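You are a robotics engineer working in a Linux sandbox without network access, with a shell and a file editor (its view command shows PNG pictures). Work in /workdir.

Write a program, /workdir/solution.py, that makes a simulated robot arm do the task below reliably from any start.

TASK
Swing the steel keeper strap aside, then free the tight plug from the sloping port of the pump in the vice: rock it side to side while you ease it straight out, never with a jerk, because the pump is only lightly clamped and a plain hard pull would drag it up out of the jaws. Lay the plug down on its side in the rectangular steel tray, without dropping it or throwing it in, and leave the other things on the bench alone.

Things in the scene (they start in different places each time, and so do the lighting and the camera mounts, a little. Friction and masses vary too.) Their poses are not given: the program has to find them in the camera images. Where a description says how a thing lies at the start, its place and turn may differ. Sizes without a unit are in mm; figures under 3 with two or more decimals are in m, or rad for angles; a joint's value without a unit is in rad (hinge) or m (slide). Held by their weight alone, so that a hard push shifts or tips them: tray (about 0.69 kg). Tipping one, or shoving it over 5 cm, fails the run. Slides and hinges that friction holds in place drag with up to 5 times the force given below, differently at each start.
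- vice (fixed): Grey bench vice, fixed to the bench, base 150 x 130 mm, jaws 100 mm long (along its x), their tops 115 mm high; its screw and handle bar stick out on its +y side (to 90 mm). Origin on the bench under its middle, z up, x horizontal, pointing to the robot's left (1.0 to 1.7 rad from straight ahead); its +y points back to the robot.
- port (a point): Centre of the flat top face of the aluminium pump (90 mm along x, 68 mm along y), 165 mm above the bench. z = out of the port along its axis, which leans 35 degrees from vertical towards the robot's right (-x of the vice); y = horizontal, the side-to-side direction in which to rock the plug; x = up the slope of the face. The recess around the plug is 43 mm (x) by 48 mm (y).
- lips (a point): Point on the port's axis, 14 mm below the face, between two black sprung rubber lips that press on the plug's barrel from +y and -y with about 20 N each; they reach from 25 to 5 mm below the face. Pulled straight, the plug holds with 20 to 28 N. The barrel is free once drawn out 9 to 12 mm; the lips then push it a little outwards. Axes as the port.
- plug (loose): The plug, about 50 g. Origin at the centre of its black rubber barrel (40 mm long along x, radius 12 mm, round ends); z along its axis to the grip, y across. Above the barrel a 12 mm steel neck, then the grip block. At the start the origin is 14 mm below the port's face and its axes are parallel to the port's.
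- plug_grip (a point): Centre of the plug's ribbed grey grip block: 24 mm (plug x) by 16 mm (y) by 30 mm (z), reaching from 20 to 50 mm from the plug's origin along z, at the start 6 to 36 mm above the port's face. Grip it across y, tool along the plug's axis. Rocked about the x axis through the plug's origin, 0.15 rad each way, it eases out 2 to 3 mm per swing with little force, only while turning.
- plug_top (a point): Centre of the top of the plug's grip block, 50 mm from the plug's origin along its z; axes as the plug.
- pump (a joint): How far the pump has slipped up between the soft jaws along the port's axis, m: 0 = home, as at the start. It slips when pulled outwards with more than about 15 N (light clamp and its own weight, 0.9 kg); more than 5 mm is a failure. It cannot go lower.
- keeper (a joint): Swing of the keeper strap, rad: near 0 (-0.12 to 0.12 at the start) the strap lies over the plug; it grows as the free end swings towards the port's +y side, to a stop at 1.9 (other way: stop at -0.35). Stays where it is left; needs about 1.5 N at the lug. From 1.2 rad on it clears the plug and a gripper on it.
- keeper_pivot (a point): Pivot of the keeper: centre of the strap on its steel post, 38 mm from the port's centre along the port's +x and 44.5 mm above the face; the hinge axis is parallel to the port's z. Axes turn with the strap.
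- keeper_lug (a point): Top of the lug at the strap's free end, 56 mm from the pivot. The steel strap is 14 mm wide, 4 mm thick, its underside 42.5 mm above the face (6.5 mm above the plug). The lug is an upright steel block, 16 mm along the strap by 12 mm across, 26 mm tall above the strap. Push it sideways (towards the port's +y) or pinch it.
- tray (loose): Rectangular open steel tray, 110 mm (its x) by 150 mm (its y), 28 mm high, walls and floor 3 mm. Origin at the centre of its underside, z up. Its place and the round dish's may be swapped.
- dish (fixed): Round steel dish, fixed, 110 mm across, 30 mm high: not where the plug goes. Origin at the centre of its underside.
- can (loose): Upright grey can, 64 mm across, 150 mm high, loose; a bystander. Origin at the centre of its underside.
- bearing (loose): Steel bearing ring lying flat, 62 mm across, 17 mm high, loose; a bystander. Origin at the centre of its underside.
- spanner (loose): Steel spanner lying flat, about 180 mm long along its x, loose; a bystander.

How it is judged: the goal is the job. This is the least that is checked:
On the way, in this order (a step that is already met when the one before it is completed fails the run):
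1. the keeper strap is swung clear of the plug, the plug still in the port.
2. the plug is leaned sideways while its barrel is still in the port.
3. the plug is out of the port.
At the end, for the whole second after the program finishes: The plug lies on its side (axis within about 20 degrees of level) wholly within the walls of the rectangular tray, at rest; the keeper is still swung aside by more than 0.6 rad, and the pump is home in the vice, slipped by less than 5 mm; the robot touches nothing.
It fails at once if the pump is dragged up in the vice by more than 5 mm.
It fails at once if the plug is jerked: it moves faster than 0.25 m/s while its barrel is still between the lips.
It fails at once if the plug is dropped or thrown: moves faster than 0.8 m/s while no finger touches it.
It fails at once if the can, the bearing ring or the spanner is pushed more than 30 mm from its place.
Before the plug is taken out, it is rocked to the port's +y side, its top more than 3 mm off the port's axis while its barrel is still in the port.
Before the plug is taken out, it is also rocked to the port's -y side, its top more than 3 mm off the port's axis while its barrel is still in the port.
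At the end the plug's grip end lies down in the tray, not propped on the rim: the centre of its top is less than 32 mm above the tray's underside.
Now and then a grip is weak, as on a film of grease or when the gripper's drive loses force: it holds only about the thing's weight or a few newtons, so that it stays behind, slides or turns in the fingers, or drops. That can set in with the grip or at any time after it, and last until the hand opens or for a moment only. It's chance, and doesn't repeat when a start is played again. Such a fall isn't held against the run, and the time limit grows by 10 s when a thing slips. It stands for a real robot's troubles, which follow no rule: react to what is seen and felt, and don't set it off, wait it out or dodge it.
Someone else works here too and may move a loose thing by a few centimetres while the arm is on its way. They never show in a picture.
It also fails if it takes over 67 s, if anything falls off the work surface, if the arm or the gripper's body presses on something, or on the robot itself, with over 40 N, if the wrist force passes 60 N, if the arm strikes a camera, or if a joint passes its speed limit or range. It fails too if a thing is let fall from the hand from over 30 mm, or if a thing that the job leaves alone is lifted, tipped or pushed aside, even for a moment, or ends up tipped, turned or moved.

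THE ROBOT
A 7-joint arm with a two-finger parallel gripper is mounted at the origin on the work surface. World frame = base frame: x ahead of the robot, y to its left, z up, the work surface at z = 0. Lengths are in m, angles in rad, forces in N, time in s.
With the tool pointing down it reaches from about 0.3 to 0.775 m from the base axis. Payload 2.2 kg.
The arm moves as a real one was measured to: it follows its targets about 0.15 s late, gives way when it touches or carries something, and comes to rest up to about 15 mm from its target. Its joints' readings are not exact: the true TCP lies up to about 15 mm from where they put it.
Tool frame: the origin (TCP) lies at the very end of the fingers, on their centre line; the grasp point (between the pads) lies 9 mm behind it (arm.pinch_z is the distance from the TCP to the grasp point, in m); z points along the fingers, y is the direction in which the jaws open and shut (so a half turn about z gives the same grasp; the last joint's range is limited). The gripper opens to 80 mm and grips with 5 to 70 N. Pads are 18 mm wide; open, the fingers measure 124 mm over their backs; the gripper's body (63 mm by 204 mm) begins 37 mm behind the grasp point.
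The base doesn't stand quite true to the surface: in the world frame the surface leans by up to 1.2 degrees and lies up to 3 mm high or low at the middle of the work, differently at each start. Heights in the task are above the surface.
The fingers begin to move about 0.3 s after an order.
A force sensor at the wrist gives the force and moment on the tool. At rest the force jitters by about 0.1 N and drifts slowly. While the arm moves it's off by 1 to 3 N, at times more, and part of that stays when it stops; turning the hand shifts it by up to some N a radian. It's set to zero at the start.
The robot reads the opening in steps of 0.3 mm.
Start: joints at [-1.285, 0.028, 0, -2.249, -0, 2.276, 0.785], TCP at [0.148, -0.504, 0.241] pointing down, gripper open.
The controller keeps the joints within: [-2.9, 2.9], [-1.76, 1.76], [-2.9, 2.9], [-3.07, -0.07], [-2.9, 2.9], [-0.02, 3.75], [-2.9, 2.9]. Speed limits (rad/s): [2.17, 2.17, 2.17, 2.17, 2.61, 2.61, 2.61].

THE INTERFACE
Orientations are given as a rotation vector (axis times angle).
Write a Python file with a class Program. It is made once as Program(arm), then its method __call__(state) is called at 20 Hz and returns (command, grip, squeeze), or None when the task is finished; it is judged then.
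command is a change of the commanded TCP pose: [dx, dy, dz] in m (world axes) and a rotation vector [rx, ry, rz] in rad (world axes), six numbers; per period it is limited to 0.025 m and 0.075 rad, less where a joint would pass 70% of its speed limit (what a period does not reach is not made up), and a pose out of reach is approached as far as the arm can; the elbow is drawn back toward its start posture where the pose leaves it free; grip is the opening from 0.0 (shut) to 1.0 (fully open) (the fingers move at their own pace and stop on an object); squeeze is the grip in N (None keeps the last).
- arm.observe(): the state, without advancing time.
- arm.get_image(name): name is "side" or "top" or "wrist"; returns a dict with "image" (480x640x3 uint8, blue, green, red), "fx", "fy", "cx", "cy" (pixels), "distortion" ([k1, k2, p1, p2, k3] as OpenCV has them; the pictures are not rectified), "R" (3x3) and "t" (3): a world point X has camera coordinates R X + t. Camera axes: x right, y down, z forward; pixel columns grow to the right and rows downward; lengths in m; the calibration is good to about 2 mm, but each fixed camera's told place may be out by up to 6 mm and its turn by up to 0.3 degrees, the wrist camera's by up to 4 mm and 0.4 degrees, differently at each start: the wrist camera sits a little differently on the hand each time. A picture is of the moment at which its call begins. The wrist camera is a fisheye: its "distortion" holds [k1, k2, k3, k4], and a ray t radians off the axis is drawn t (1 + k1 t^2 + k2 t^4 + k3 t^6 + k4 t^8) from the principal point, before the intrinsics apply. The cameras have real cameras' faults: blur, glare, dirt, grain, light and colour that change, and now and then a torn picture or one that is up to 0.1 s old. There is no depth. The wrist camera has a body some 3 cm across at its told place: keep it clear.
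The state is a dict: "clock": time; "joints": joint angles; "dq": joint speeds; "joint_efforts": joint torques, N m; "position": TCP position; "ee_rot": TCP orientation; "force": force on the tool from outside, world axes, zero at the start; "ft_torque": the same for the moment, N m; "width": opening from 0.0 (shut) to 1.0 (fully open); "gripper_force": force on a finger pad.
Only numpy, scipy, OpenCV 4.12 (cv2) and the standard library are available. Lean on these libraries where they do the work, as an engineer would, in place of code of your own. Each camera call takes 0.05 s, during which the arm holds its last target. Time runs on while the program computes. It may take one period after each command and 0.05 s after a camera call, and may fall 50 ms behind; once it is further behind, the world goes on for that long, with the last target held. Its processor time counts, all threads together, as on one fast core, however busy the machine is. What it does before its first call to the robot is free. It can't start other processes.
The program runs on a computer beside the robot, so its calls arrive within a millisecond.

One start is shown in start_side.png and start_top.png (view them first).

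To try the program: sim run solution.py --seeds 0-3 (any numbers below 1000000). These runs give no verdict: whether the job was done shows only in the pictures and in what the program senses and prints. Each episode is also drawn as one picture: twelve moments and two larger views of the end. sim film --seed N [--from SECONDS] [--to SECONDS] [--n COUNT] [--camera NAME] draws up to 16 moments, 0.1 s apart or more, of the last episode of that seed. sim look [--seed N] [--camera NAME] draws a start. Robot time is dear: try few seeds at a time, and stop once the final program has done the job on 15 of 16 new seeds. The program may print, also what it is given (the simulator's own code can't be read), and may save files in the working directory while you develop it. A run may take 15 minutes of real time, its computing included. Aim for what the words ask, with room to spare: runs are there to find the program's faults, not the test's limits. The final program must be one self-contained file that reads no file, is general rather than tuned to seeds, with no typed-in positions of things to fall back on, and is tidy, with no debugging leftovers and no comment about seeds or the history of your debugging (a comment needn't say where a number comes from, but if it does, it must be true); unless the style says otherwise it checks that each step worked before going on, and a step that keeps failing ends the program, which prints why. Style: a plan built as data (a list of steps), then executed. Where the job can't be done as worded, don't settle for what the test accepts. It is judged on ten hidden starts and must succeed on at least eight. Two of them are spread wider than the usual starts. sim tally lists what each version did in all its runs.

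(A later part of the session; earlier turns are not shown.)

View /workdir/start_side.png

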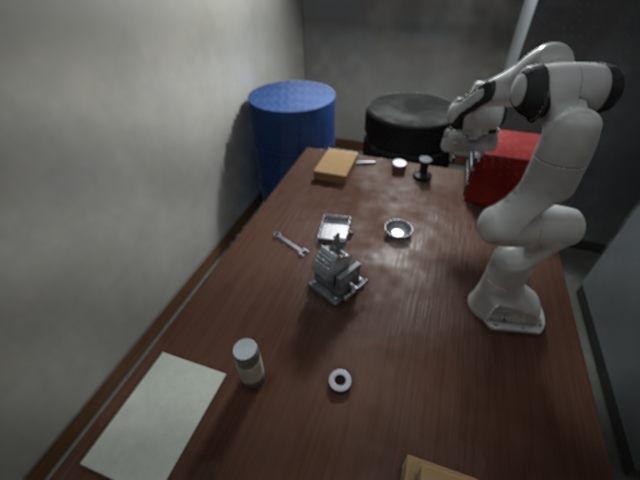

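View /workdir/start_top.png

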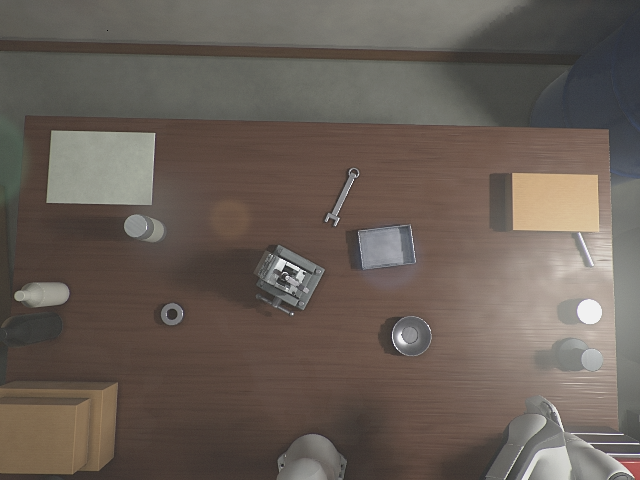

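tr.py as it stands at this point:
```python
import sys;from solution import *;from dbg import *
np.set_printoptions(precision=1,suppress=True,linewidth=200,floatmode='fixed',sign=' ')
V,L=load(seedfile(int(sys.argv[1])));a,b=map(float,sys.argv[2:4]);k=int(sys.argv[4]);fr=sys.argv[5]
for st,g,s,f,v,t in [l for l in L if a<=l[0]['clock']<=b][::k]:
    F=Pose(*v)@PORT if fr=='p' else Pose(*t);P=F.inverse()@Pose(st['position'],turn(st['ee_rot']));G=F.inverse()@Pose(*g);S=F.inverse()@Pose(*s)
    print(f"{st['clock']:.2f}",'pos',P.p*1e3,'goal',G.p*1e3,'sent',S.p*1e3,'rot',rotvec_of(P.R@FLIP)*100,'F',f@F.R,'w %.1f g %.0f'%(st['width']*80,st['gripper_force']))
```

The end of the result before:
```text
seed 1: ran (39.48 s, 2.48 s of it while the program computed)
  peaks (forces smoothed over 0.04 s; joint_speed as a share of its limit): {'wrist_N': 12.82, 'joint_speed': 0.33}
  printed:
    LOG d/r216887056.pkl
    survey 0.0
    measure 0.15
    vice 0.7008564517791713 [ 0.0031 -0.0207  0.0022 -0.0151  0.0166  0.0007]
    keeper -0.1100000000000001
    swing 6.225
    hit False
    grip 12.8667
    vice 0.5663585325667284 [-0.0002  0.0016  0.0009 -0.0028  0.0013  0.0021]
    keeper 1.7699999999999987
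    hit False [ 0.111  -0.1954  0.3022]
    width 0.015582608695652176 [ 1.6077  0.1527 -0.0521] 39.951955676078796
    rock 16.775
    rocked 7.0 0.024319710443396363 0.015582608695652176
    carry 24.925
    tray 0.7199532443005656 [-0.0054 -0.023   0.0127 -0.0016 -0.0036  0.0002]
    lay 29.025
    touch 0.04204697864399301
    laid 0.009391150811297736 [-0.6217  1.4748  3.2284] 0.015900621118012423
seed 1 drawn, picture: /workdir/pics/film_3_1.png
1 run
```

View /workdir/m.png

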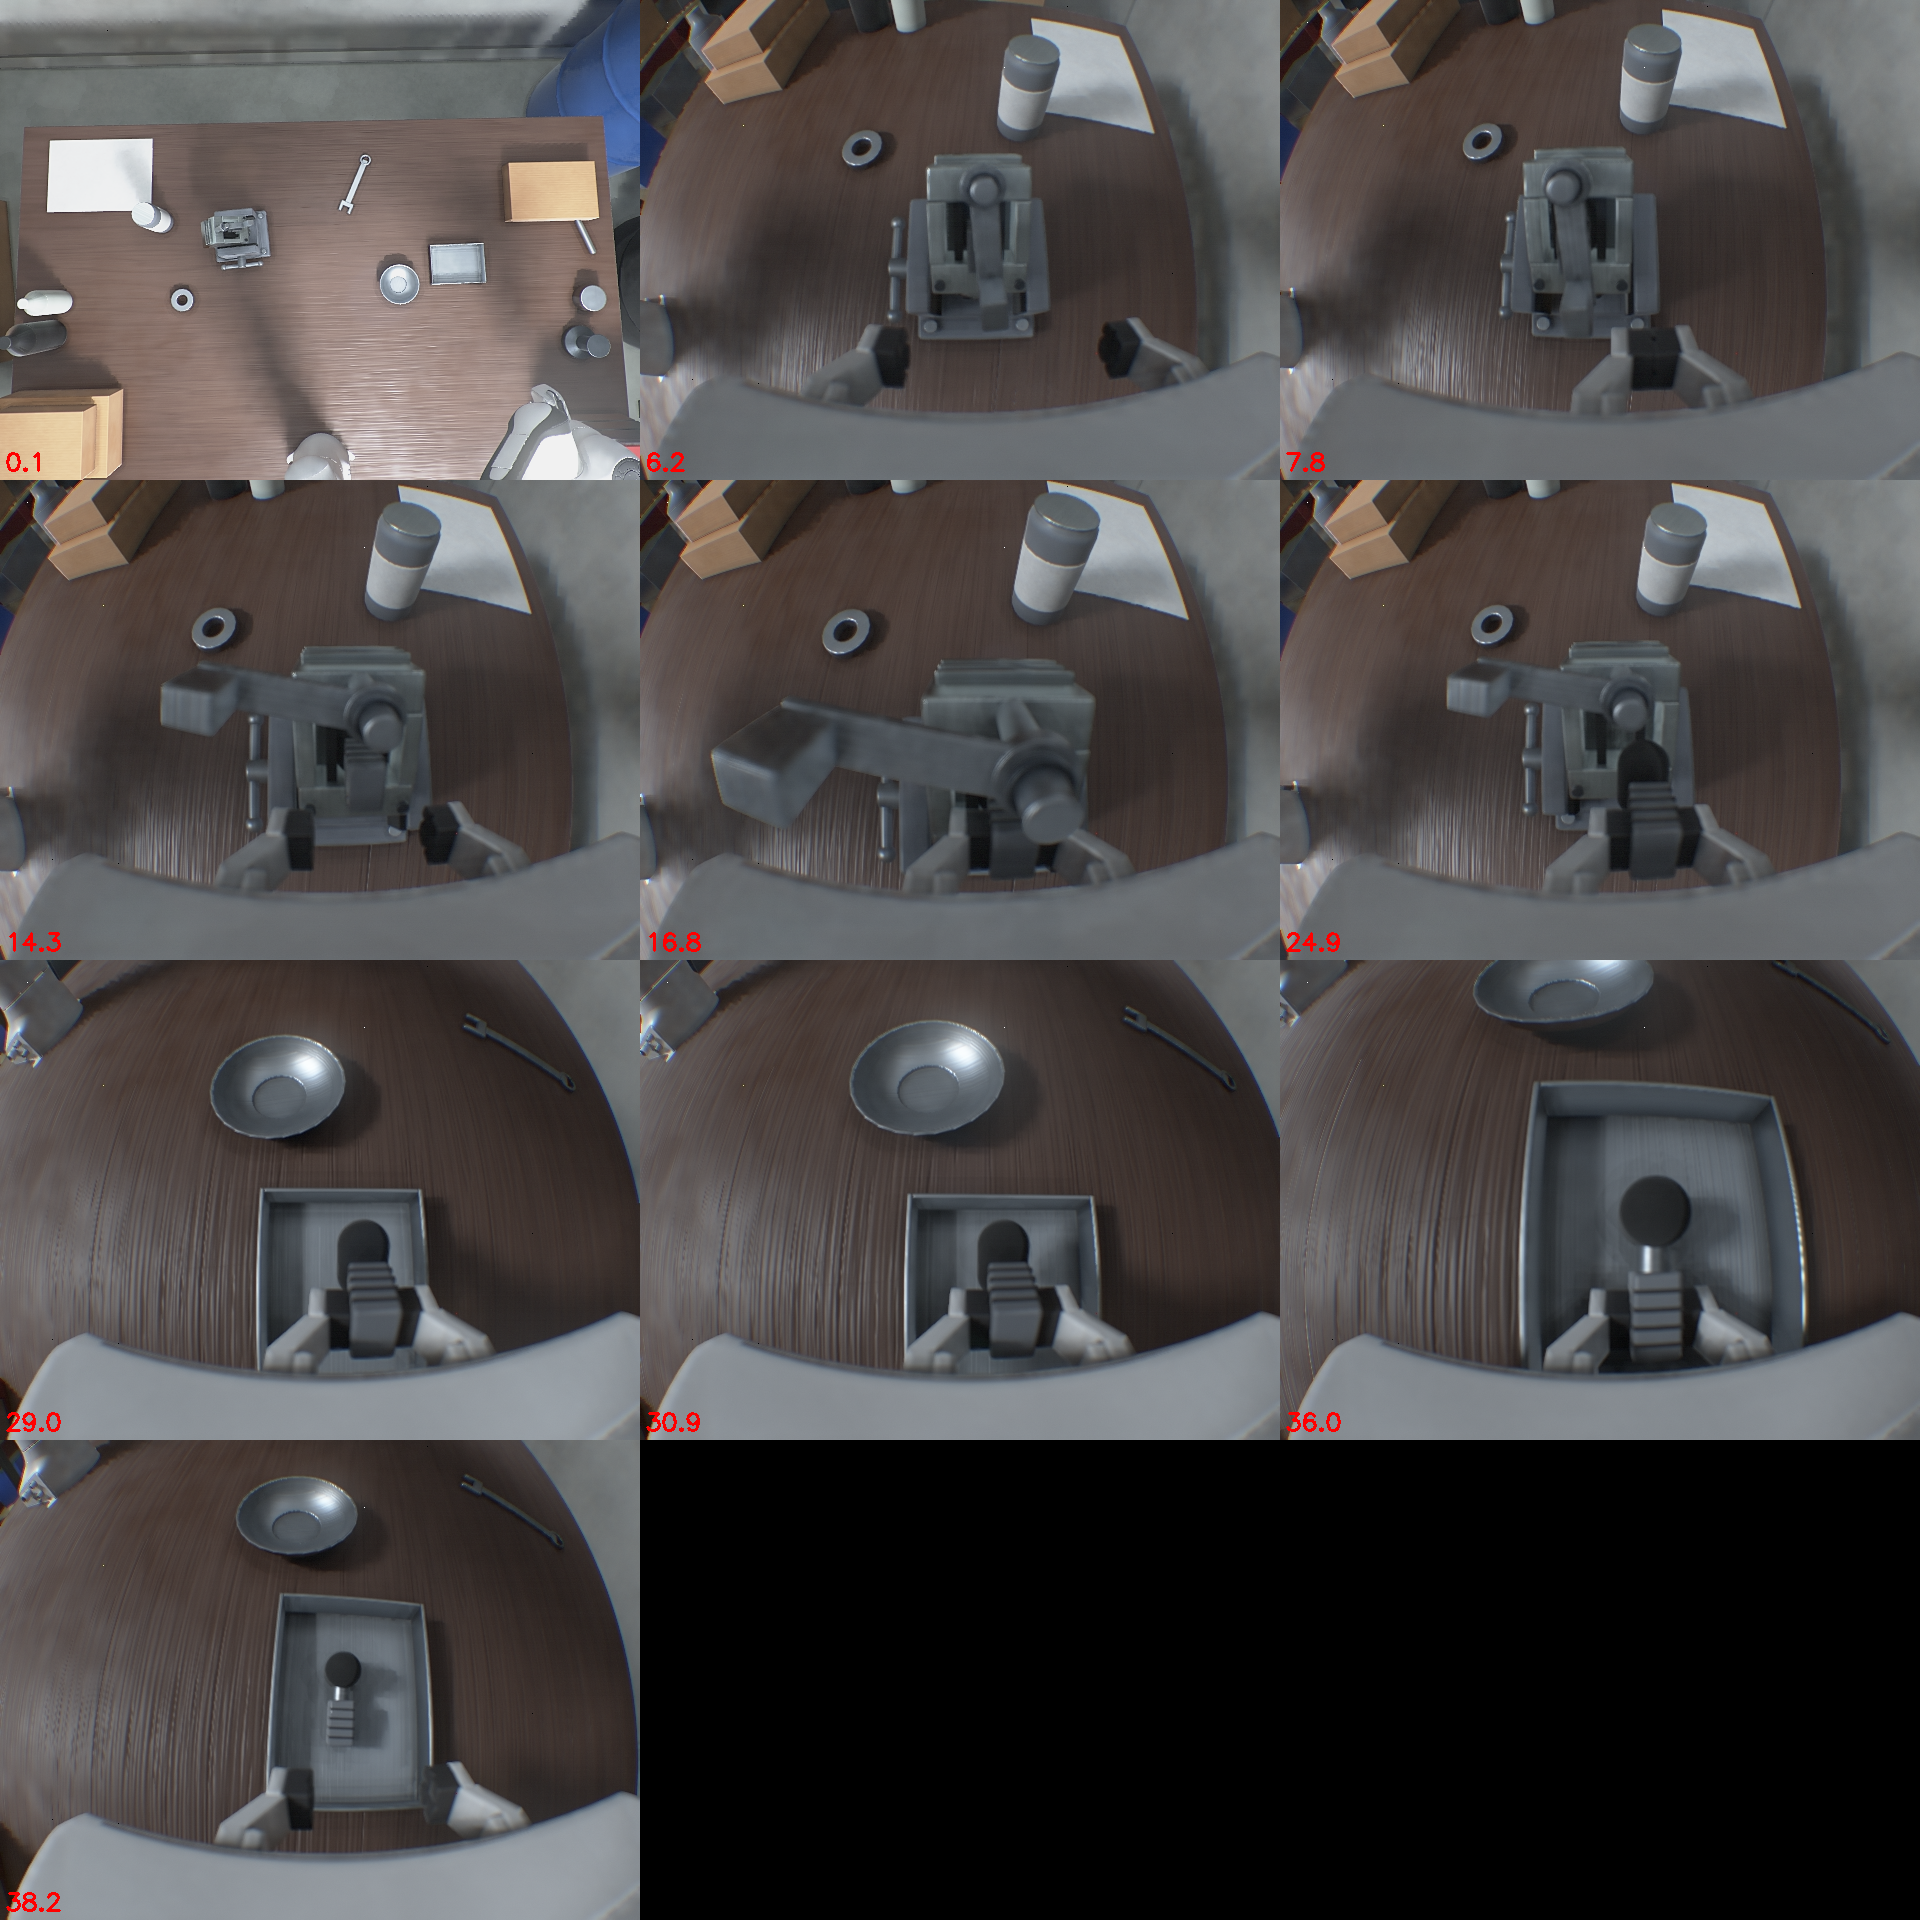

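```bash
cd /workdir; python3 tr.py 1 7.8 12.5 3 p; echo; python3 tr.py 1 15.4 24.9 3 p; echo; python3 tr.py 1 30.8 37.2 3 t
```

View /workdir/pics/film_3_1.png

```text
7.82 pos [-14.2 -37.2  85.9] goal [-14.7 -36.9  82.5] sent [-15.4 -40.4  82.9] rot [-0.4 -0.6  0.8] F [ 0.0 -0.1  0.1] w 0.3 g 0
7.97 pos [-14.2 -37.1  85.3] goal [-14.7 -36.9  72.5] sent [-15.5 -40.4  72.7] rot [-0.3 -0.6  0.7] F [-0.0 -0.2  0.4] w 0.3 g 0
8.12 pos [-13.6 -35.7  78.6] goal [-14.7 -36.9  61.3] sent [-15.7 -40.5  61.1] rot [ 0.7 -0.8  0.6] F [ 0.5  0.0  0.3] w 0.3 g 0
8.27 pos [-13.5 -35.6  65.8] goal [-14.7 -36.9  56.0] sent [-16.1 -40.9  55.4] rot [ 1.5 -0.8  0.4] F [ 0.0 -0.1 -0.4] w 0.3 g 0
8.42 pos [-14.2 -37.0  55.3] goal [-15.3 -32.0  56.0] sent [-16.8 -36.0  55.5] rot [ 1.4 -0.6  0.3] F [ 0.3 -0.1 -0.4] w 0.3 g 0
8.57 pos [-14.8 -37.7  53.8] goal [-15.8 -27.0  56.0] sent [-17.4 -30.6  56.0] rot [ 1.2 -0.5  0.3] F [ 0.0 -0.1  0.0] w 0.3 g 0
8.72 pos [-16.0 -36.1  52.4] goal [-18.4 -23.1  56.0] sent [-20.0 -24.6  56.9] rot [ 1.2 -0.3  0.0] F [-0.1 -0.1 -0.2] w 0.3 g 0
8.87 pos [-17.6 -32.5  51.8] goal [-21.7 -17.2  56.0] sent [-23.0 -16.5  58.2] rot [ 1.2  0.2 -0.3] F [ 0.0 -0.4  0.0] w 0.3 g 0
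9.02 pos [-21.0 -26.3  53.2] goal [-23.7 -11.3  56.0] sent [-25.0  -8.4  59.2] rot [ 0.9  1.1 -1.0] F [ 0.7 -1.8 -0.7] w 0.3 g 1
9.17 pos [-23.5 -18.7  54.9] goal [-24.4  -5.4  56.0] sent [-25.6  -0.7  59.7] rot [ 0.6  1.7 -1.9] F [ 1.0 -2.1 -0.5] w 0.3 g 1
9.32 pos [-24.9 -10.7  56.0] goal [-24.0   0.4  56.0] sent [-25.0   6.3  59.8] rot [ 0.4  1.6 -2.1] F [ 1.0 -2.3 -0.6] w 0.3 g 1
9.47 pos [-25.4  -3.2  56.9] goal [-22.6   6.0  56.0] sent [-23.4  12.6  59.6] rot [ 0.2  1.2 -1.7] F [ 0.8 -2.2 -0.4] w 0.3 g 1
9.62 pos [-24.5   3.6  57.2] goal [-20.5  11.4  56.0] sent [-20.8  18.3  59.3] rot [ 0.1  0.9 -1.2] F [ 0.7 -2.3  0.2] w 0.3 g 1
9.77 pos [-22.3   9.6  57.2] goal [-17.6  16.6  56.0] sent [-17.6  23.5  58.9] rot [-0.0  0.6 -0.7] F [ 0.4 -2.5  0.6] w 0.3 g 1
9.92 pos [-19.4  15.1  57.2] goal [-14.2  21.5  56.0] sent [-13.9  28.4  58.6] rot [-0.1  0.3 -0.3] F [ 0.1 -2.6  0.4] w 0.3 g 1
10.07 pos [-16.2  20.2  57.1] goal [-10.2  26.1  56.0] sent [-9.7 32.8 58.2] rot [-0.1  0.1 -0.1] F [-0.1 -2.7  0.3] w 0.3 g 1
10.22 pos [-12.6  25.1  57.1] goal [-5.8 30.3 56.0] sent [-5.0 37.0 57.9] rot [-0.0 -0.1 -0.1] F [-0.2 -2.5  0.9] w 0.3 g 1
10.37 pos [-8.6 29.6 57.0] goal [-1.0 34.4 56.0] sent [  0.2  40.8  57.6] rot [ 0.0 -0.2  0.0] F [-0.8 -2.7  0.7] w 0.3 g 1
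10.52 pos [-4.0 33.7 56.9] goal [  4.2  38.2  56.0] sent [  5.7  44.5  57.3] rot [ 0.1 -0.3  0.2] F [-1.1 -2.5  0.7] w 0.3 g 1
10.67 pos [  1.3  37.5  56.8] goal [  9.6  42.1  56.0] sent [ 11.5  48.1  57.0] rot [ 0.0 -0.3  0.6] F [-1.2 -2.4  0.7] w 0.3 g 1
10.82 pos [  6.9  41.7  56.3] goal [ 15.2  46.0  56.0] sent [ 17.4  51.9  56.9] rot [ 0.1 -0.2  1.0] F [-1.1 -1.3  0.3] w 0.3 g 1
10.97 pos [ 12.4  46.0  55.5] goal [ 21.0  50.2  56.0] sent [ 23.5  55.7  56.9] rot [ 0.2 -0.2  1.5] F [-1.2 -1.6  0.6] w 0.3 g 1
11.12 pos [ 18.4  49.9  55.2] goal [ 26.9  54.4  56.0] sent [ 29.6  59.5  57.2] rot [ 0.2 -0.2  1.9] F [-1.5 -1.4  0.4] w 0.3 g 1
11.27 pos [ 24.6  53.5  55.1] goal [ 32.8  58.2  56.0] sent [ 35.7  63.1  57.4] rot [ 0.1 -0.3  2.3] F [-1.6 -1.9 -0.0] w 0.3 g 1
11.42 pos [ 30.2  56.4  55.4] goal [ 35.9  59.8  56.0] sent [ 38.9  64.8  57.6] rot [-0.3 -0.1  1.8] F [-2.3 -3.0 -0.3] w 0.3 g 1
11.57 pos [ 35.1  58.9  55.7] goal [ 35.9  59.8  56.0] sent [ 39.2  65.1  57.8] rot [-0.4  0.1  1.2] F [-2.5 -2.8 -0.3] w 0.3 g 1
11.72 pos [ 35.8  60.8  55.9] goal [ 35.9  59.8  56.0] sent [ 39.2  65.0  57.8] rot [-0.4  0.3  0.7] F [-1.8 -1.1  0.2] w 0.3 g 1
11.87 pos [ 35.8  61.2  55.9] goal [ 31.0  61.0  56.0] sent [ 31.0  61.0  56.0] rot [-0.4  0.3  0.4] F [-0.9 -1.0  0.0] w 0.3 g 0
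12.02 pos [ 32.6  60.9  56.7] goal [ 29.7  61.3  62.3] sent [ 29.7  61.3  62.3] rot [-0.6  0.5 -0.1] F [-0.1 -0.8  0.2] w 0.3 g 0
12.17 pos [ 27.8  60.6  58.4] goal [ 28.5  61.6  81.7] sent [ 28.5  61.6  81.7] rot [-0.9  0.7 -0.9] F [-0.0  0.0 -1.0] w 0.3 g 0
12.32 pos [ 23.9  57.1  69.0] goal [ 27.4  60.2  87.8] sent [ 27.4  60.2  87.8] rot [-2.7  1.2 -1.5] F [-0.5 -0.3 -1.3] w 0.3 g 0
12.47 pos [ 24.4  56.0  85.0] goal [ 18.2  43.1  85.6] sent [ 18.2  43.1  85.6] rot [-3.9  1.2 -1.5] F [ 0.3  0.1  1.4] w 0.3 g 0

15.43 pos [-0.4  0.3 13.8] goal [  0.0   0.0  14.0] sent [-0.3 -5.0 13.7] rot [ 0.8 -0.4 -0.0] F [-0.2 -0.2  0.3] w 43.9 g 0
15.57 pos [-0.4 -0.5 14.3] goal [  0.0   0.0  14.0] sent [-0.3 -5.0 13.7] rot [ 0.5 -0.4 -0.0] F [-0.0  0.1  0.0] w 43.9 g 0
15.72 pos [-0.2 -0.8 14.3] goal [  0.0   0.0  14.0] sent [-0.3 -5.0 13.7] rot [ 0.4 -0.3  0.0] F [-0.1  0.1  0.0] w 43.9 g 0
15.88 pos [-0.1 -0.8 14.3] goal [  0.0   0.0  14.0] sent [-0.3 -5.0 13.7] rot [ 0.3 -0.3  0.1] F [ 0.0  0.0 -0.1] w 37.8 g 0
16.02 pos [-0.0 -0.8 14.2] goal [  0.0   0.0  14.0] sent [-0.3 -5.0 13.7] rot [ 0.3 -0.2  0.2] F [ 0.1  0.1  0.0] w 23.5 g 0
16.18 pos [ 0.1 -2.3 14.3] goal [  0.0   0.0  14.0] sent [-0.3 -5.0 13.7] rot [-0.3 -0.0  0.3] F [-0.3 -2.2 -0.5] w 15.6 g 40
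16.32 pos [ 0.1 -2.3 14.3] goal [  0.0   0.0  14.0] sent [-0.3 -5.0 13.7] rot [-0.3 -0.0  0.3] F [ 0.0 -1.6 -0.3] w 15.6 g 40
16.48 pos [ 0.1 -2.3 14.2] goal [  0.0   0.0  14.0] sent [-0.3 -5.0 13.7] rot [-0.3  0.0  0.3] F [-0.0 -1.6 -0.1] w 15.6 g 40
16.62 pos [ 0.1 -2.3 14.3] goal [-0.0 -0.1 14.4] sent [-0.3 -5.1 14.1] rot [-0.3  0.0  0.4] F [-0.0 -1.6  0.1] w 15.6 g 40
16.93 pos [ 0.1 -2.4 14.3] goal [ 0.0 -2.8 15.5] sent [-0.3 -7.8 15.2] rot [-0.3  0.1  0.5] F [ 0.2 -1.4 -0.6] w 15.6 g 40
17.07 pos [ 0.3 -3.2 14.4] goal [-0.1 -4.7 16.5] sent [-0.4 -9.7 16.1] rot [ 2.2  1.2  1.2] F [-1.5  0.1 -1.8] w 15.6 g 40
17.23 pos [ 0.1 -5.3 14.8] goal [-0.4 -5.5 17.5] sent [ -0.7 -10.5  17.2] rot [ 8.4  1.4  1.3] F [-1.3  0.8 -1.9] w 15.6 g 40
17.38 pos [-0.5 -7.0 15.2] goal [-0.6 -5.0 18.7] sent [ -0.9 -10.0  18.4] rot [ 13.7   0.8   1.3] F [-0.9  2.2 -0.6] w 15.6 g 40
17.52 pos [-0.8 -7.8 15.3] goal [-0.6 -3.2 20.1] sent [-0.9 -8.2 19.8] rot [ 15.6   0.4   1.3] F [ 0.5  2.9  0.1] w 15.6 g 40
17.68 pos [-0.9 -7.8 15.3] goal [-0.4 -0.5 21.6] sent [-0.8 -5.5 21.2] rot [ 15.6   0.4   1.3] F [ 1.1  3.4 -0.5] w 15.6 g 40
17.82 pos [-0.7 -7.8 15.4] goal [-0.1  2.8 22.8] sent [-0.5 -2.3 22.5] rot [ 12.5   0.6   0.5] F [ 1.2  4.6  1.3] w 15.6 g 40
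17.98 pos [-0.1 -5.7 14.9] goal [-0.0  5.7 23.8] sent [-0.4  0.7 23.5] rot [ 5.3  0.6 -0.2] F [ 0.2  3.6 -0.1] w 15.6 g 40
18.12 pos [ 0.5 -2.8 14.2] goal [-0.0  7.8 24.8] sent [-0.4  2.8 24.5] rot [-3.5  0.5 -0.3] F [ 0.2  1.9 -1.7] w 15.6 g 40
18.27 pos [ 0.9 -0.2 14.8] goal [  0.1   8.5  25.9] sent [-0.3  3.5 25.6] rot [-11.2   0.6  -0.3] F [ 0.7  0.4 -2.7] w 15.6 g 40
18.43 pos [  1.2   1.3  15.2] goal [  0.2   7.8  26.5] sent [-0.1  2.8 26.2] rot [-15.5   0.9  -0.3] F [ 0.9 -1.3 -5.4] w 15.6 g 40
18.57 pos [  1.2   1.7  15.3] goal [  0.4   5.8  26.5] sent [  0.1   0.8  26.2] rot [-16.1   1.0  -0.3] F [ 1.5 -2.5 -7.2] w 15.6 g 40
18.73 pos [  1.3   2.1  15.6] goal [  0.5   3.1  25.8] sent [ 0.2 -2.0 25.5] rot [-15.2   1.2   0.4] F [-0.6 -3.2 -9.8] w 15.6 g 40
18.88 pos [  1.0   0.7  16.1] goal [ 0.4 -0.1 23.8] sent [ 0.0 -5.1 23.5] rot [-10.1   1.3   1.3] F [ -1.0  -3.6 -10.9] w 15.6 g 40
19.02 pos [ 0.4 -1.8 17.2] goal [ 0.2 -2.6 22.7] sent [-0.1 -7.7 22.4] rot [-1.9  1.0  1.4] F [-0.8 -1.7 -8.1] w 15.6 g 40
19.18 pos [-0.2 -4.3 18.1] goal [-0.1 -4.0 22.6] sent [-0.4 -9.0 22.2] rot [ 6.1  0.6  1.4] F [-1.6  0.0 -5.1] w 15.6 g 40
19.32 pos [-0.7 -6.2 18.5] goal [-0.2 -4.2 23.4] sent [-0.6 -9.2 23.1] rot [ 12.2   0.2   1.3] F [-0.9  0.3 -2.8] w 15.6 g 40
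19.48 pos [-0.9 -7.4 18.8] goal [-0.3 -3.0 24.8] sent [-0.7 -8.0 24.5] rot [15.2 -0.1  1.3] F [-0.4  1.6 -2.2] w 15.6 g 40
19.62 pos [-1.0 -7.5 18.8] goal [-0.4 -0.7 26.2] sent [-0.7 -5.7 25.9] rot [15.4 -0.1  1.3] F [-0.4  2.6 -1.9] w 15.6 g 40
19.77 pos [-1.0 -7.9 18.9] goal [-0.3  2.3 27.5] sent [-0.6 -2.8 27.2] rot [ 14.0   0.1   0.9] F [ 1.3  3.3 -1.0] w 15.6 g 40
19.93 pos [-0.5 -6.4 18.7] goal [-0.2  5.3 28.6] sent [-0.5  0.2 28.3] rot [ 8.1  0.4 -0.1] F [-0.0  3.4 -1.2] w 15.6 g 40
20.07 pos [ 0.2 -3.7 18.1] goal [-0.2  7.7 29.5] sent [-0.5  2.7 29.2] rot [-0.6  0.5 -0.3] F [-0.1  2.7 -3.2] w 15.6 g 40
20.23 pos [ 0.6 -0.9 18.6] goal [-0.1  8.9 30.4] sent [-0.4  3.9 30.1] rot [-8.9  0.6 -0.3] F [ 0.8  0.9 -3.0] w 15.6 g 40
20.38 pos [  1.0   1.1  19.1] goal [  0.0   8.6  30.8] sent [-0.3  3.6 30.4] rot [-14.5   0.8  -0.3] F [ 0.5 -1.3 -5.8] w 15.6 g 40
20.52 pos [  1.1   1.8  19.3] goal [  0.2   6.9  30.6] sent [-0.2  1.9 30.3] rot [-16.1   1.0  -0.4] F [ 1.2 -2.7 -7.4] w 15.6 g 40
20.68 pos [  1.1   1.9  19.4] goal [  0.4   4.3  30.1] sent [ 0.0 -0.7 29.8] rot [-16.0   1.0  -0.2] F [ 0.5 -2.8 -8.4] w 15.6 g 40
20.82 pos [  1.1   1.6  19.6] goal [  0.2   1.1  28.3] sent [-0.1 -3.9 28.0] rot [-12.3   1.3   1.1] F [ -1.0  -4.2 -11.4] w 15.6 g 40
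20.98 pos [ 0.5 -0.9 20.6] goal [-0.0 -1.7 26.8] sent [-0.4 -6.7 26.5] rot [-4.8  1.1  1.4] F [-1.3 -2.4 -8.9] w 15.6 g 40
21.12 pos [-0.2 -3.4 21.6] goal [-0.2 -3.5 26.3] sent [-0.6 -8.5 26.0] rot [ 3.5  0.7  1.4] F [-0.8 -0.8 -6.0] w 15.6 g 40
21.27 pos [-0.7 -5.6 22.3] goal [-0.4 -4.1 26.5] sent [-0.7 -9.1 26.1] rot [ 10.4   0.3   1.4] F [-0.9  0.3 -4.8] w 15.6 g 40
21.43 pos [-1.0 -7.1 22.6] goal [-0.5 -3.3 27.7] sent [-0.8 -8.4 27.4] rot [14.6 -0.0  1.4] F [-0.4  1.4 -1.1] w 15.6 g 40
21.57 pos [-1.2 -7.5 22.8] goal [-0.5 -1.4 29.1] sent [-0.8 -6.4 28.8] rot [15.4 -0.2  1.4] F [ 0.0  2.3 -1.4] w 15.6 g 40
21.73 pos [-1.3 -7.8 22.8] goal [-0.4  1.3 30.5] sent [-0.8 -3.7 30.1] rot [14.9 -0.1  1.3] F [ 1.2  2.6 -1.0] w 15.6 g 40
21.88 pos [-0.9 -7.0 22.9] goal [-0.2  4.4 31.6] sent [-0.5 -0.6 31.3] rot [ 10.5   0.2   0.1] F [ 0.7  3.8  0.9] w 15.6 g 40
22.02 pos [-0.4 -4.7 23.7] goal [-0.3  7.2 32.6] sent [-0.6  2.2 32.3] rot [ 2.4  0.5 -0.3] F [-0.7  3.7  1.0] w 15.6 g 40
22.18 pos [ 0.1 -1.7 24.7] goal [-0.4  8.9 33.6] sent [-0.7  3.9 33.3] rot [-6.5  0.6 -0.3] F [-0.3  1.7 -1.6] w 15.6 g 40
22.32 pos [  0.5   0.7  25.4] goal [-0.3  9.1 34.8] sent [-0.7  4.1 34.5] rot [-13.4   0.8  -0.4] F [ 0.3 -0.2 -2.6] w 15.6 g 40
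22.48 pos [  0.7   1.9  25.9] goal [-0.2  8.0 35.8] sent [-0.5  3.0 35.5] rot [-16.4   1.0  -0.4] F [ 1.0 -1.3 -4.3] w 15.6 g 40
22.62 pos [  0.6   1.7  26.2] goal [  0.1   5.8  36.3] sent [-0.2  0.8 36.0] rot [-16.5   1.0  -0.5] F [ 1.8 -1.5 -5.3] w 15.6 g 40
22.77 pos [  0.8   1.0  29.5] goal [  0.1   3.1  36.9] sent [-0.2 -1.9 36.6] rot [-14.8   1.5   0.9] F [-0.2 -1.4 -2.4] w 15.6 g 40
22.93 pos [  1.8   1.5  38.1] goal [  0.1   0.7  38.0] sent [-0.2 -4.3 37.7] rot [-7.6  1.3  1.7] F [ 0.0  0.1  0.1] w 15.6 g 40
23.07 pos [  2.4   0.5  40.5] goal [ 0.1 -1.2 39.0] sent [-0.2 -6.2 38.6] rot [ 0.8  1.0  1.9] F [-0.0 -0.0 -0.3] w 15.6 g 40
23.23 pos [ 1.4 -2.4 39.1] goal [ 0.1 -2.2 40.0] sent [-0.3 -7.2 39.7] rot [ 8.3  0.6  1.8] F [-0.3 -0.6 -0.3] w 15.6 g 40
23.38 pos [ 0.0 -5.6 38.0] goal [ 0.0 -2.0 41.3] sent [-0.3 -7.0 40.9] rot [ 13.3   0.2   1.7] F [-0.2  0.0 -0.4] w 15.6 g 40
23.52 pos [-0.6 -8.2 37.6] goal [-0.0 -0.8 42.7] sent [-0.4 -5.8 42.3] rot [14.8 -0.0  1.7] F [-0.4 -0.8 -0.5] w 15.6 g 40
23.68 pos [-0.7 -8.4 37.8] goal [-0.0  1.3 44.1] sent [-0.4 -3.8 43.7] rot [14.7 -0.0  1.7] F [-0.1  0.2 -0.5] w 15.6 g 40
23.82 pos [ -2.3 -11.5  38.5] goal [-0.1  2.9 45.3] sent [-0.4 -2.1 45.0] rot [ 10.8   0.7   0.8] F [-0.5 -0.8 -0.2] w 15.6 g 40
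23.98 pos [ -1.9 -10.4  38.9] goal [-0.1  2.9 50.3] sent [-0.4 -2.1 50.0] rot [ 4.3  1.0 -0.3] F [-0.1 -0.6 -0.6] w 15.6 g 40
24.12 pos [-0.9 -5.4 43.8] goal [-0.1  2.9 58.7] sent [-0.4 -2.1 58.4] rot [ 2.2  1.7 -0.6] F [-0.1  0.5 -0.7] w 15.6 g 40
24.27 pos [-1.4 -6.0 52.9] goal [-0.1  2.9 67.6] sent [-0.4 -2.1 67.3] rot [ 1.0  2.0 -0.7] F [ 0.1  0.0 -0.2] w 15.6 g 40
24.43 pos [-2.9 -8.2 61.5] goal [-0.1  2.9 74.1] sent [-0.4 -2.1 73.8] rot [-0.4  2.2 -0.9] F [-0.6 -0.3 -0.3] w 15.6 g 40
24.57 pos [-3.0 -9.9 68.4] goal [-0.1  2.9 75.6] sent [-0.4 -2.1 75.3] rot [-1.5  2.4 -0.9] F [-0.5 -0.3 -0.5] w 15.6 g 40
24.73 pos [ -2.5 -10.2  71.7] goal [-0.1  2.9 75.6] sent [-0.4 -2.1 75.3] rot [-1.9  2.5 -0.8] F [-0.1 -0.2 -0.3] w 15.6 g 40

30.98 pos [-0.3 22.6 61.4] goal [-0.0 22.2 59.3] sent [-3.1 23.8 62.9] rot [ 49.6 -49.3 151.8] F [ 0.1 -0.0 -0.1] w 15.6 g 40
31.12 pos [-0.4 22.7 60.9] goal [-0.0 22.2 56.9] sent [-3.1 23.8 60.5] rot [ 49.5 -49.3 151.8] F [ 0.1 -0.1  0.1] w 15.6 g 40
31.27 pos [-1.1 23.1 59.4] goal [-0.0 22.2 54.5] sent [-3.1 23.8 58.1] rot [ 49.5 -49.1 151.7] F [ 0.0 -0.1  0.3] w 15.6 g 40
31.43 pos [-1.7 23.5 57.7] goal [-0.0 22.2 52.1] sent [-3.2 23.8 55.7] rot [ 49.5 -48.9 151.7] F [-0.2 -0.2  0.4] w 15.6 g 40
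31.57 pos [-2.3 23.8 56.2] goal [-0.0 22.2 49.7] sent [-3.2 23.8 53.3] rot [ 49.4 -48.8 151.7] F [-0.1 -0.1 -0.1] w 15.6 g 40
31.73 pos [-2.9 24.2 54.7] goal [-0.0 22.2 47.3] sent [-3.2 23.8 50.9] rot [ 49.3 -48.7 151.7] F [-0.2 -0.2  0.1] w 15.6 g 40
31.88 pos [-3.4 24.5 53.1] goal [-0.1 22.2 44.9] sent [-3.2 23.8 48.5] rot [ 49.3 -48.5 151.7] F [-0.3 -0.0  0.3] w 15.6 g 40
32.02 pos [-3.7 24.6 50.9] goal [-0.1 22.2 42.5] sent [-3.2 23.8 46.1] rot [ 49.2 -48.5 151.7] F [-0.2 -0.0  0.1] w 15.6 g 40
32.17 pos [-3.8 24.8 48.2] goal [-0.1 22.2 40.1] sent [-3.2 23.8 43.7] rot [ 49.2 -48.5 151.7] F [-0.2 -0.3 -0.0] w 15.6 g 40
32.33 pos [-4.0 24.9 45.7] goal [-0.1 22.2 37.7] sent [-3.2 23.8 41.3] rot [ 49.2 -48.5 151.7] F [-0.3 -0.2  0.2] w 15.6 g 40
32.48 pos [-4.1 25.0 43.4] goal [-0.1 22.2 35.3] sent [-3.2 23.8 38.9] rot [ 49.2 -48.5 151.7] F [-0.3  0.1  0.1] w 15.6 g 40
32.62 pos [-4.3 25.2 41.0] goal [-0.1 22.2 32.9] sent [-3.2 23.8 36.5] rot [ 49.2 -48.4 151.7] F [-0.2 -0.2  0.0] w 15.6 g 40
32.77 pos [-4.5 25.3 38.6] goal [-0.1 22.2 30.5] sent [-3.2 23.8 34.1] rot [ 49.2 -48.4 151.7] F [-0.3 -0.1  0.3] w 15.6 g 40
32.92 pos [-4.6 25.5 36.2] goal [-0.1 22.2 28.1] sent [-3.2 23.9 31.7] rot [ 49.2 -48.4 151.7] F [-0.1 -0.0  0.4] w 15.6 g 40
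33.08 pos [-4.7 25.6 35.0] goal [-0.1 22.2 25.7] sent [-3.3 23.9 29.3] rot [ 49.2 -48.5 151.7] F [-0.5 -0.2  2.6] w 15.6 g 40
33.23 pos [-4.7 25.6 34.7] goal [-0.1 22.2 24.9] sent [-3.3 23.9 28.5] rot [ 49.2 -48.6 151.7] F [-0.3 -0.7  4.1] w 15.9 g 6
33.38 pos [-4.7 25.6 34.7] goal [-0.1 22.2 24.9] sent [-3.3 23.9 28.5] rot [ 49.2 -48.7 151.6] F [-0.4 -0.6  4.3] w 15.9 g 6
33.52 pos [-4.7 25.6 34.7] goal [-0.1 19.9 24.3] sent [-3.3 21.5 27.9] rot [ 49.2 -48.8 151.6] F [-0.4 -0.6  4.2] w 15.9 g 6
33.67 pos [-4.9 25.3 34.6] goal [-0.1 16.5 23.3] sent [-3.3 18.2 26.9] rot [ 49.1 -48.8 151.6] F [ 0.3  0.1  4.4] w 15.9 g 6
33.83 pos [-5.1 23.8 33.9] goal [-0.1 13.3 22.0] sent [-3.3 14.9 25.6] rot [ 48.9 -48.9 151.5] F [ 1.0  0.4  3.8] w 15.9 g 6
33.98 pos [-5.3 20.4 32.2] goal [-0.1 10.1 20.4] sent [-3.3 11.7 24.1] rot [ 48.5 -48.9 151.5] F [ 0.5 -0.0  3.5] w 15.9 g 6
34.12 pos [-5.3 16.7 29.9] goal [-0.2  7.1 18.7] sent [-3.3  8.7 22.3] rot [ 48.1 -48.9 151.4] F [ 0.4 -0.1  3.4] w 15.9 g 6
34.27 pos [-5.2 13.3 27.5] goal [-0.2  4.2 16.7] sent [-3.3  5.9 20.4] rot [ 47.7 -48.7 151.4] F [-0.4 -0.1  3.4] w 15.9 g 6
34.42 pos [-5.1 10.0 25.0] goal [-0.2  1.5 14.6] sent [-3.3  3.2 18.2] rot [ 47.3 -48.6 151.4] F [-0.4 -0.2  2.9] w 15.9 g 6
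34.58 pos [-5.0  7.0 22.3] goal [-0.2 -1.0 12.3] sent [-3.3  0.6 15.9] rot [ 47.0 -48.5 151.4] F [-0.5  0.1  3.1] w 15.9 g 6
34.73 pos [-4.8  4.2 19.4] goal [-0.2 -3.4  9.8] sent [-3.3 -1.8 13.5] rot [ 46.8 -48.4 151.4] F [-0.7 -0.1  2.6] w 15.9 g 6
34.88 pos [-4.5  1.6 16.5] goal [-0.2 -5.6  7.2] sent [-3.3 -3.9 10.8] rot [ 46.5 -48.4 151.4] F [-0.6 -0.1  2.3] w 15.9 g 6
35.02 pos [-4.1 -0.7 13.6] goal [-0.2 -7.5  4.4] sent [-3.3 -5.9  8.1] rot [ 46.3 -48.3 151.4] F [-0.7 -0.2  2.6] w 15.9 g 6
35.17 pos [-3.7 -2.9 10.6] goal [-0.2 -9.3  1.6] sent [-3.3 -7.7  5.3] rot [ 46.0 -48.3 151.4] F [-0.4  0.1  2.4] w 15.9 g 6
35.33 pos [-3.4 -4.8  7.5] goal [ -0.2 -10.9  -1.3] sent [-3.3 -9.3  2.4] rot [ 45.9 -48.3 151.4] F [-0.4  0.3  2.2] w 15.9 g 6
35.48 pos [-3.0 -6.5  4.4] goal [ -0.2 -11.8  -3.3] sent [ -3.4 -10.2   0.4] rot [ 45.7 -48.4 151.4] F [-0.2  0.6  2.7] w 15.9 g 6
35.62 pos [-2.9 -7.6  2.1] goal [ -0.2 -11.8  -3.3] sent [ -3.4 -10.2   0.4] rot [ 45.8 -48.5 151.4] F [-0.7  0.9  4.0] w 15.9 g 7
35.77 pos [-2.9 -7.6  2.2] goal [ -0.2 -11.8  -3.3] sent [ -3.4 -10.2   0.4] rot [ 46.1 -48.6 151.4] F [-0.6  1.5  3.2] w 15.9 g 7
36.08 pos [-2.9 -7.6  2.2] goal [ -0.2 -11.8  -3.3] sent [ -3.4 -10.2   0.4] rot [ 46.1 -48.6 151.4] F [-0.6  1.5  3.2] w 15.9 g 7
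36.23 pos [-2.9 -7.6  2.2] goal [ -0.2 -11.8  -3.3] sent [ -3.4 -10.2   0.4] rot [ 46.1 -48.6 151.4] F [-0.6  1.5  3.1] w 15.9 g 7
36.38 pos [-2.1 -7.7  2.5] goal [ -0.2 -11.8  -3.3] sent [ -3.4 -10.2   0.4] rot [ 45.9 -48.7 151.5] F [ 1.5  0.3  2.5] w 21.9 g 1
36.52 pos [-1.1 -8.7  2.7] goal [ -0.2 -11.8  -3.3] sent [ -3.4 -10.2   0.4] rot [ 45.6 -48.7 151.5] F [ 1.9  0.1  2.7] w 36.3 g 1
36.67 pos [-0.5 -8.8  2.9] goal [ -0.2 -11.8  -3.3] sent [ -3.4 -10.2   0.4] rot [ 45.5 -48.8 151.6] F [ 1.9  0.2  3.0] w 43.6 g 1
36.83 pos [-0.5 -8.8  3.0] goal [ -0.2 -12.8  -0.6] sent [ -3.3 -11.1   3.1] rot [ 45.5 -48.8 151.6] F [ 2.0  0.2  2.9] w 43.9 g 1
36.98 pos [-0.3 -9.1  3.3] goal [ -0.2 -17.0  11.7] sent [ -3.3 -15.4  15.4] rot [ 45.4 -48.8 151.6] F [ 1.2  0.7  2.2] w 43.9 g 1
37.12 pos [ -0.6 -12.8   7.0] goal [ -0.2 -23.4  30.6] sent [ -3.3 -21.8  34.2] rot [ 45.2 -48.5 151.9] F [-0.3  0.1 -0.2] w 43.9 g 0
```

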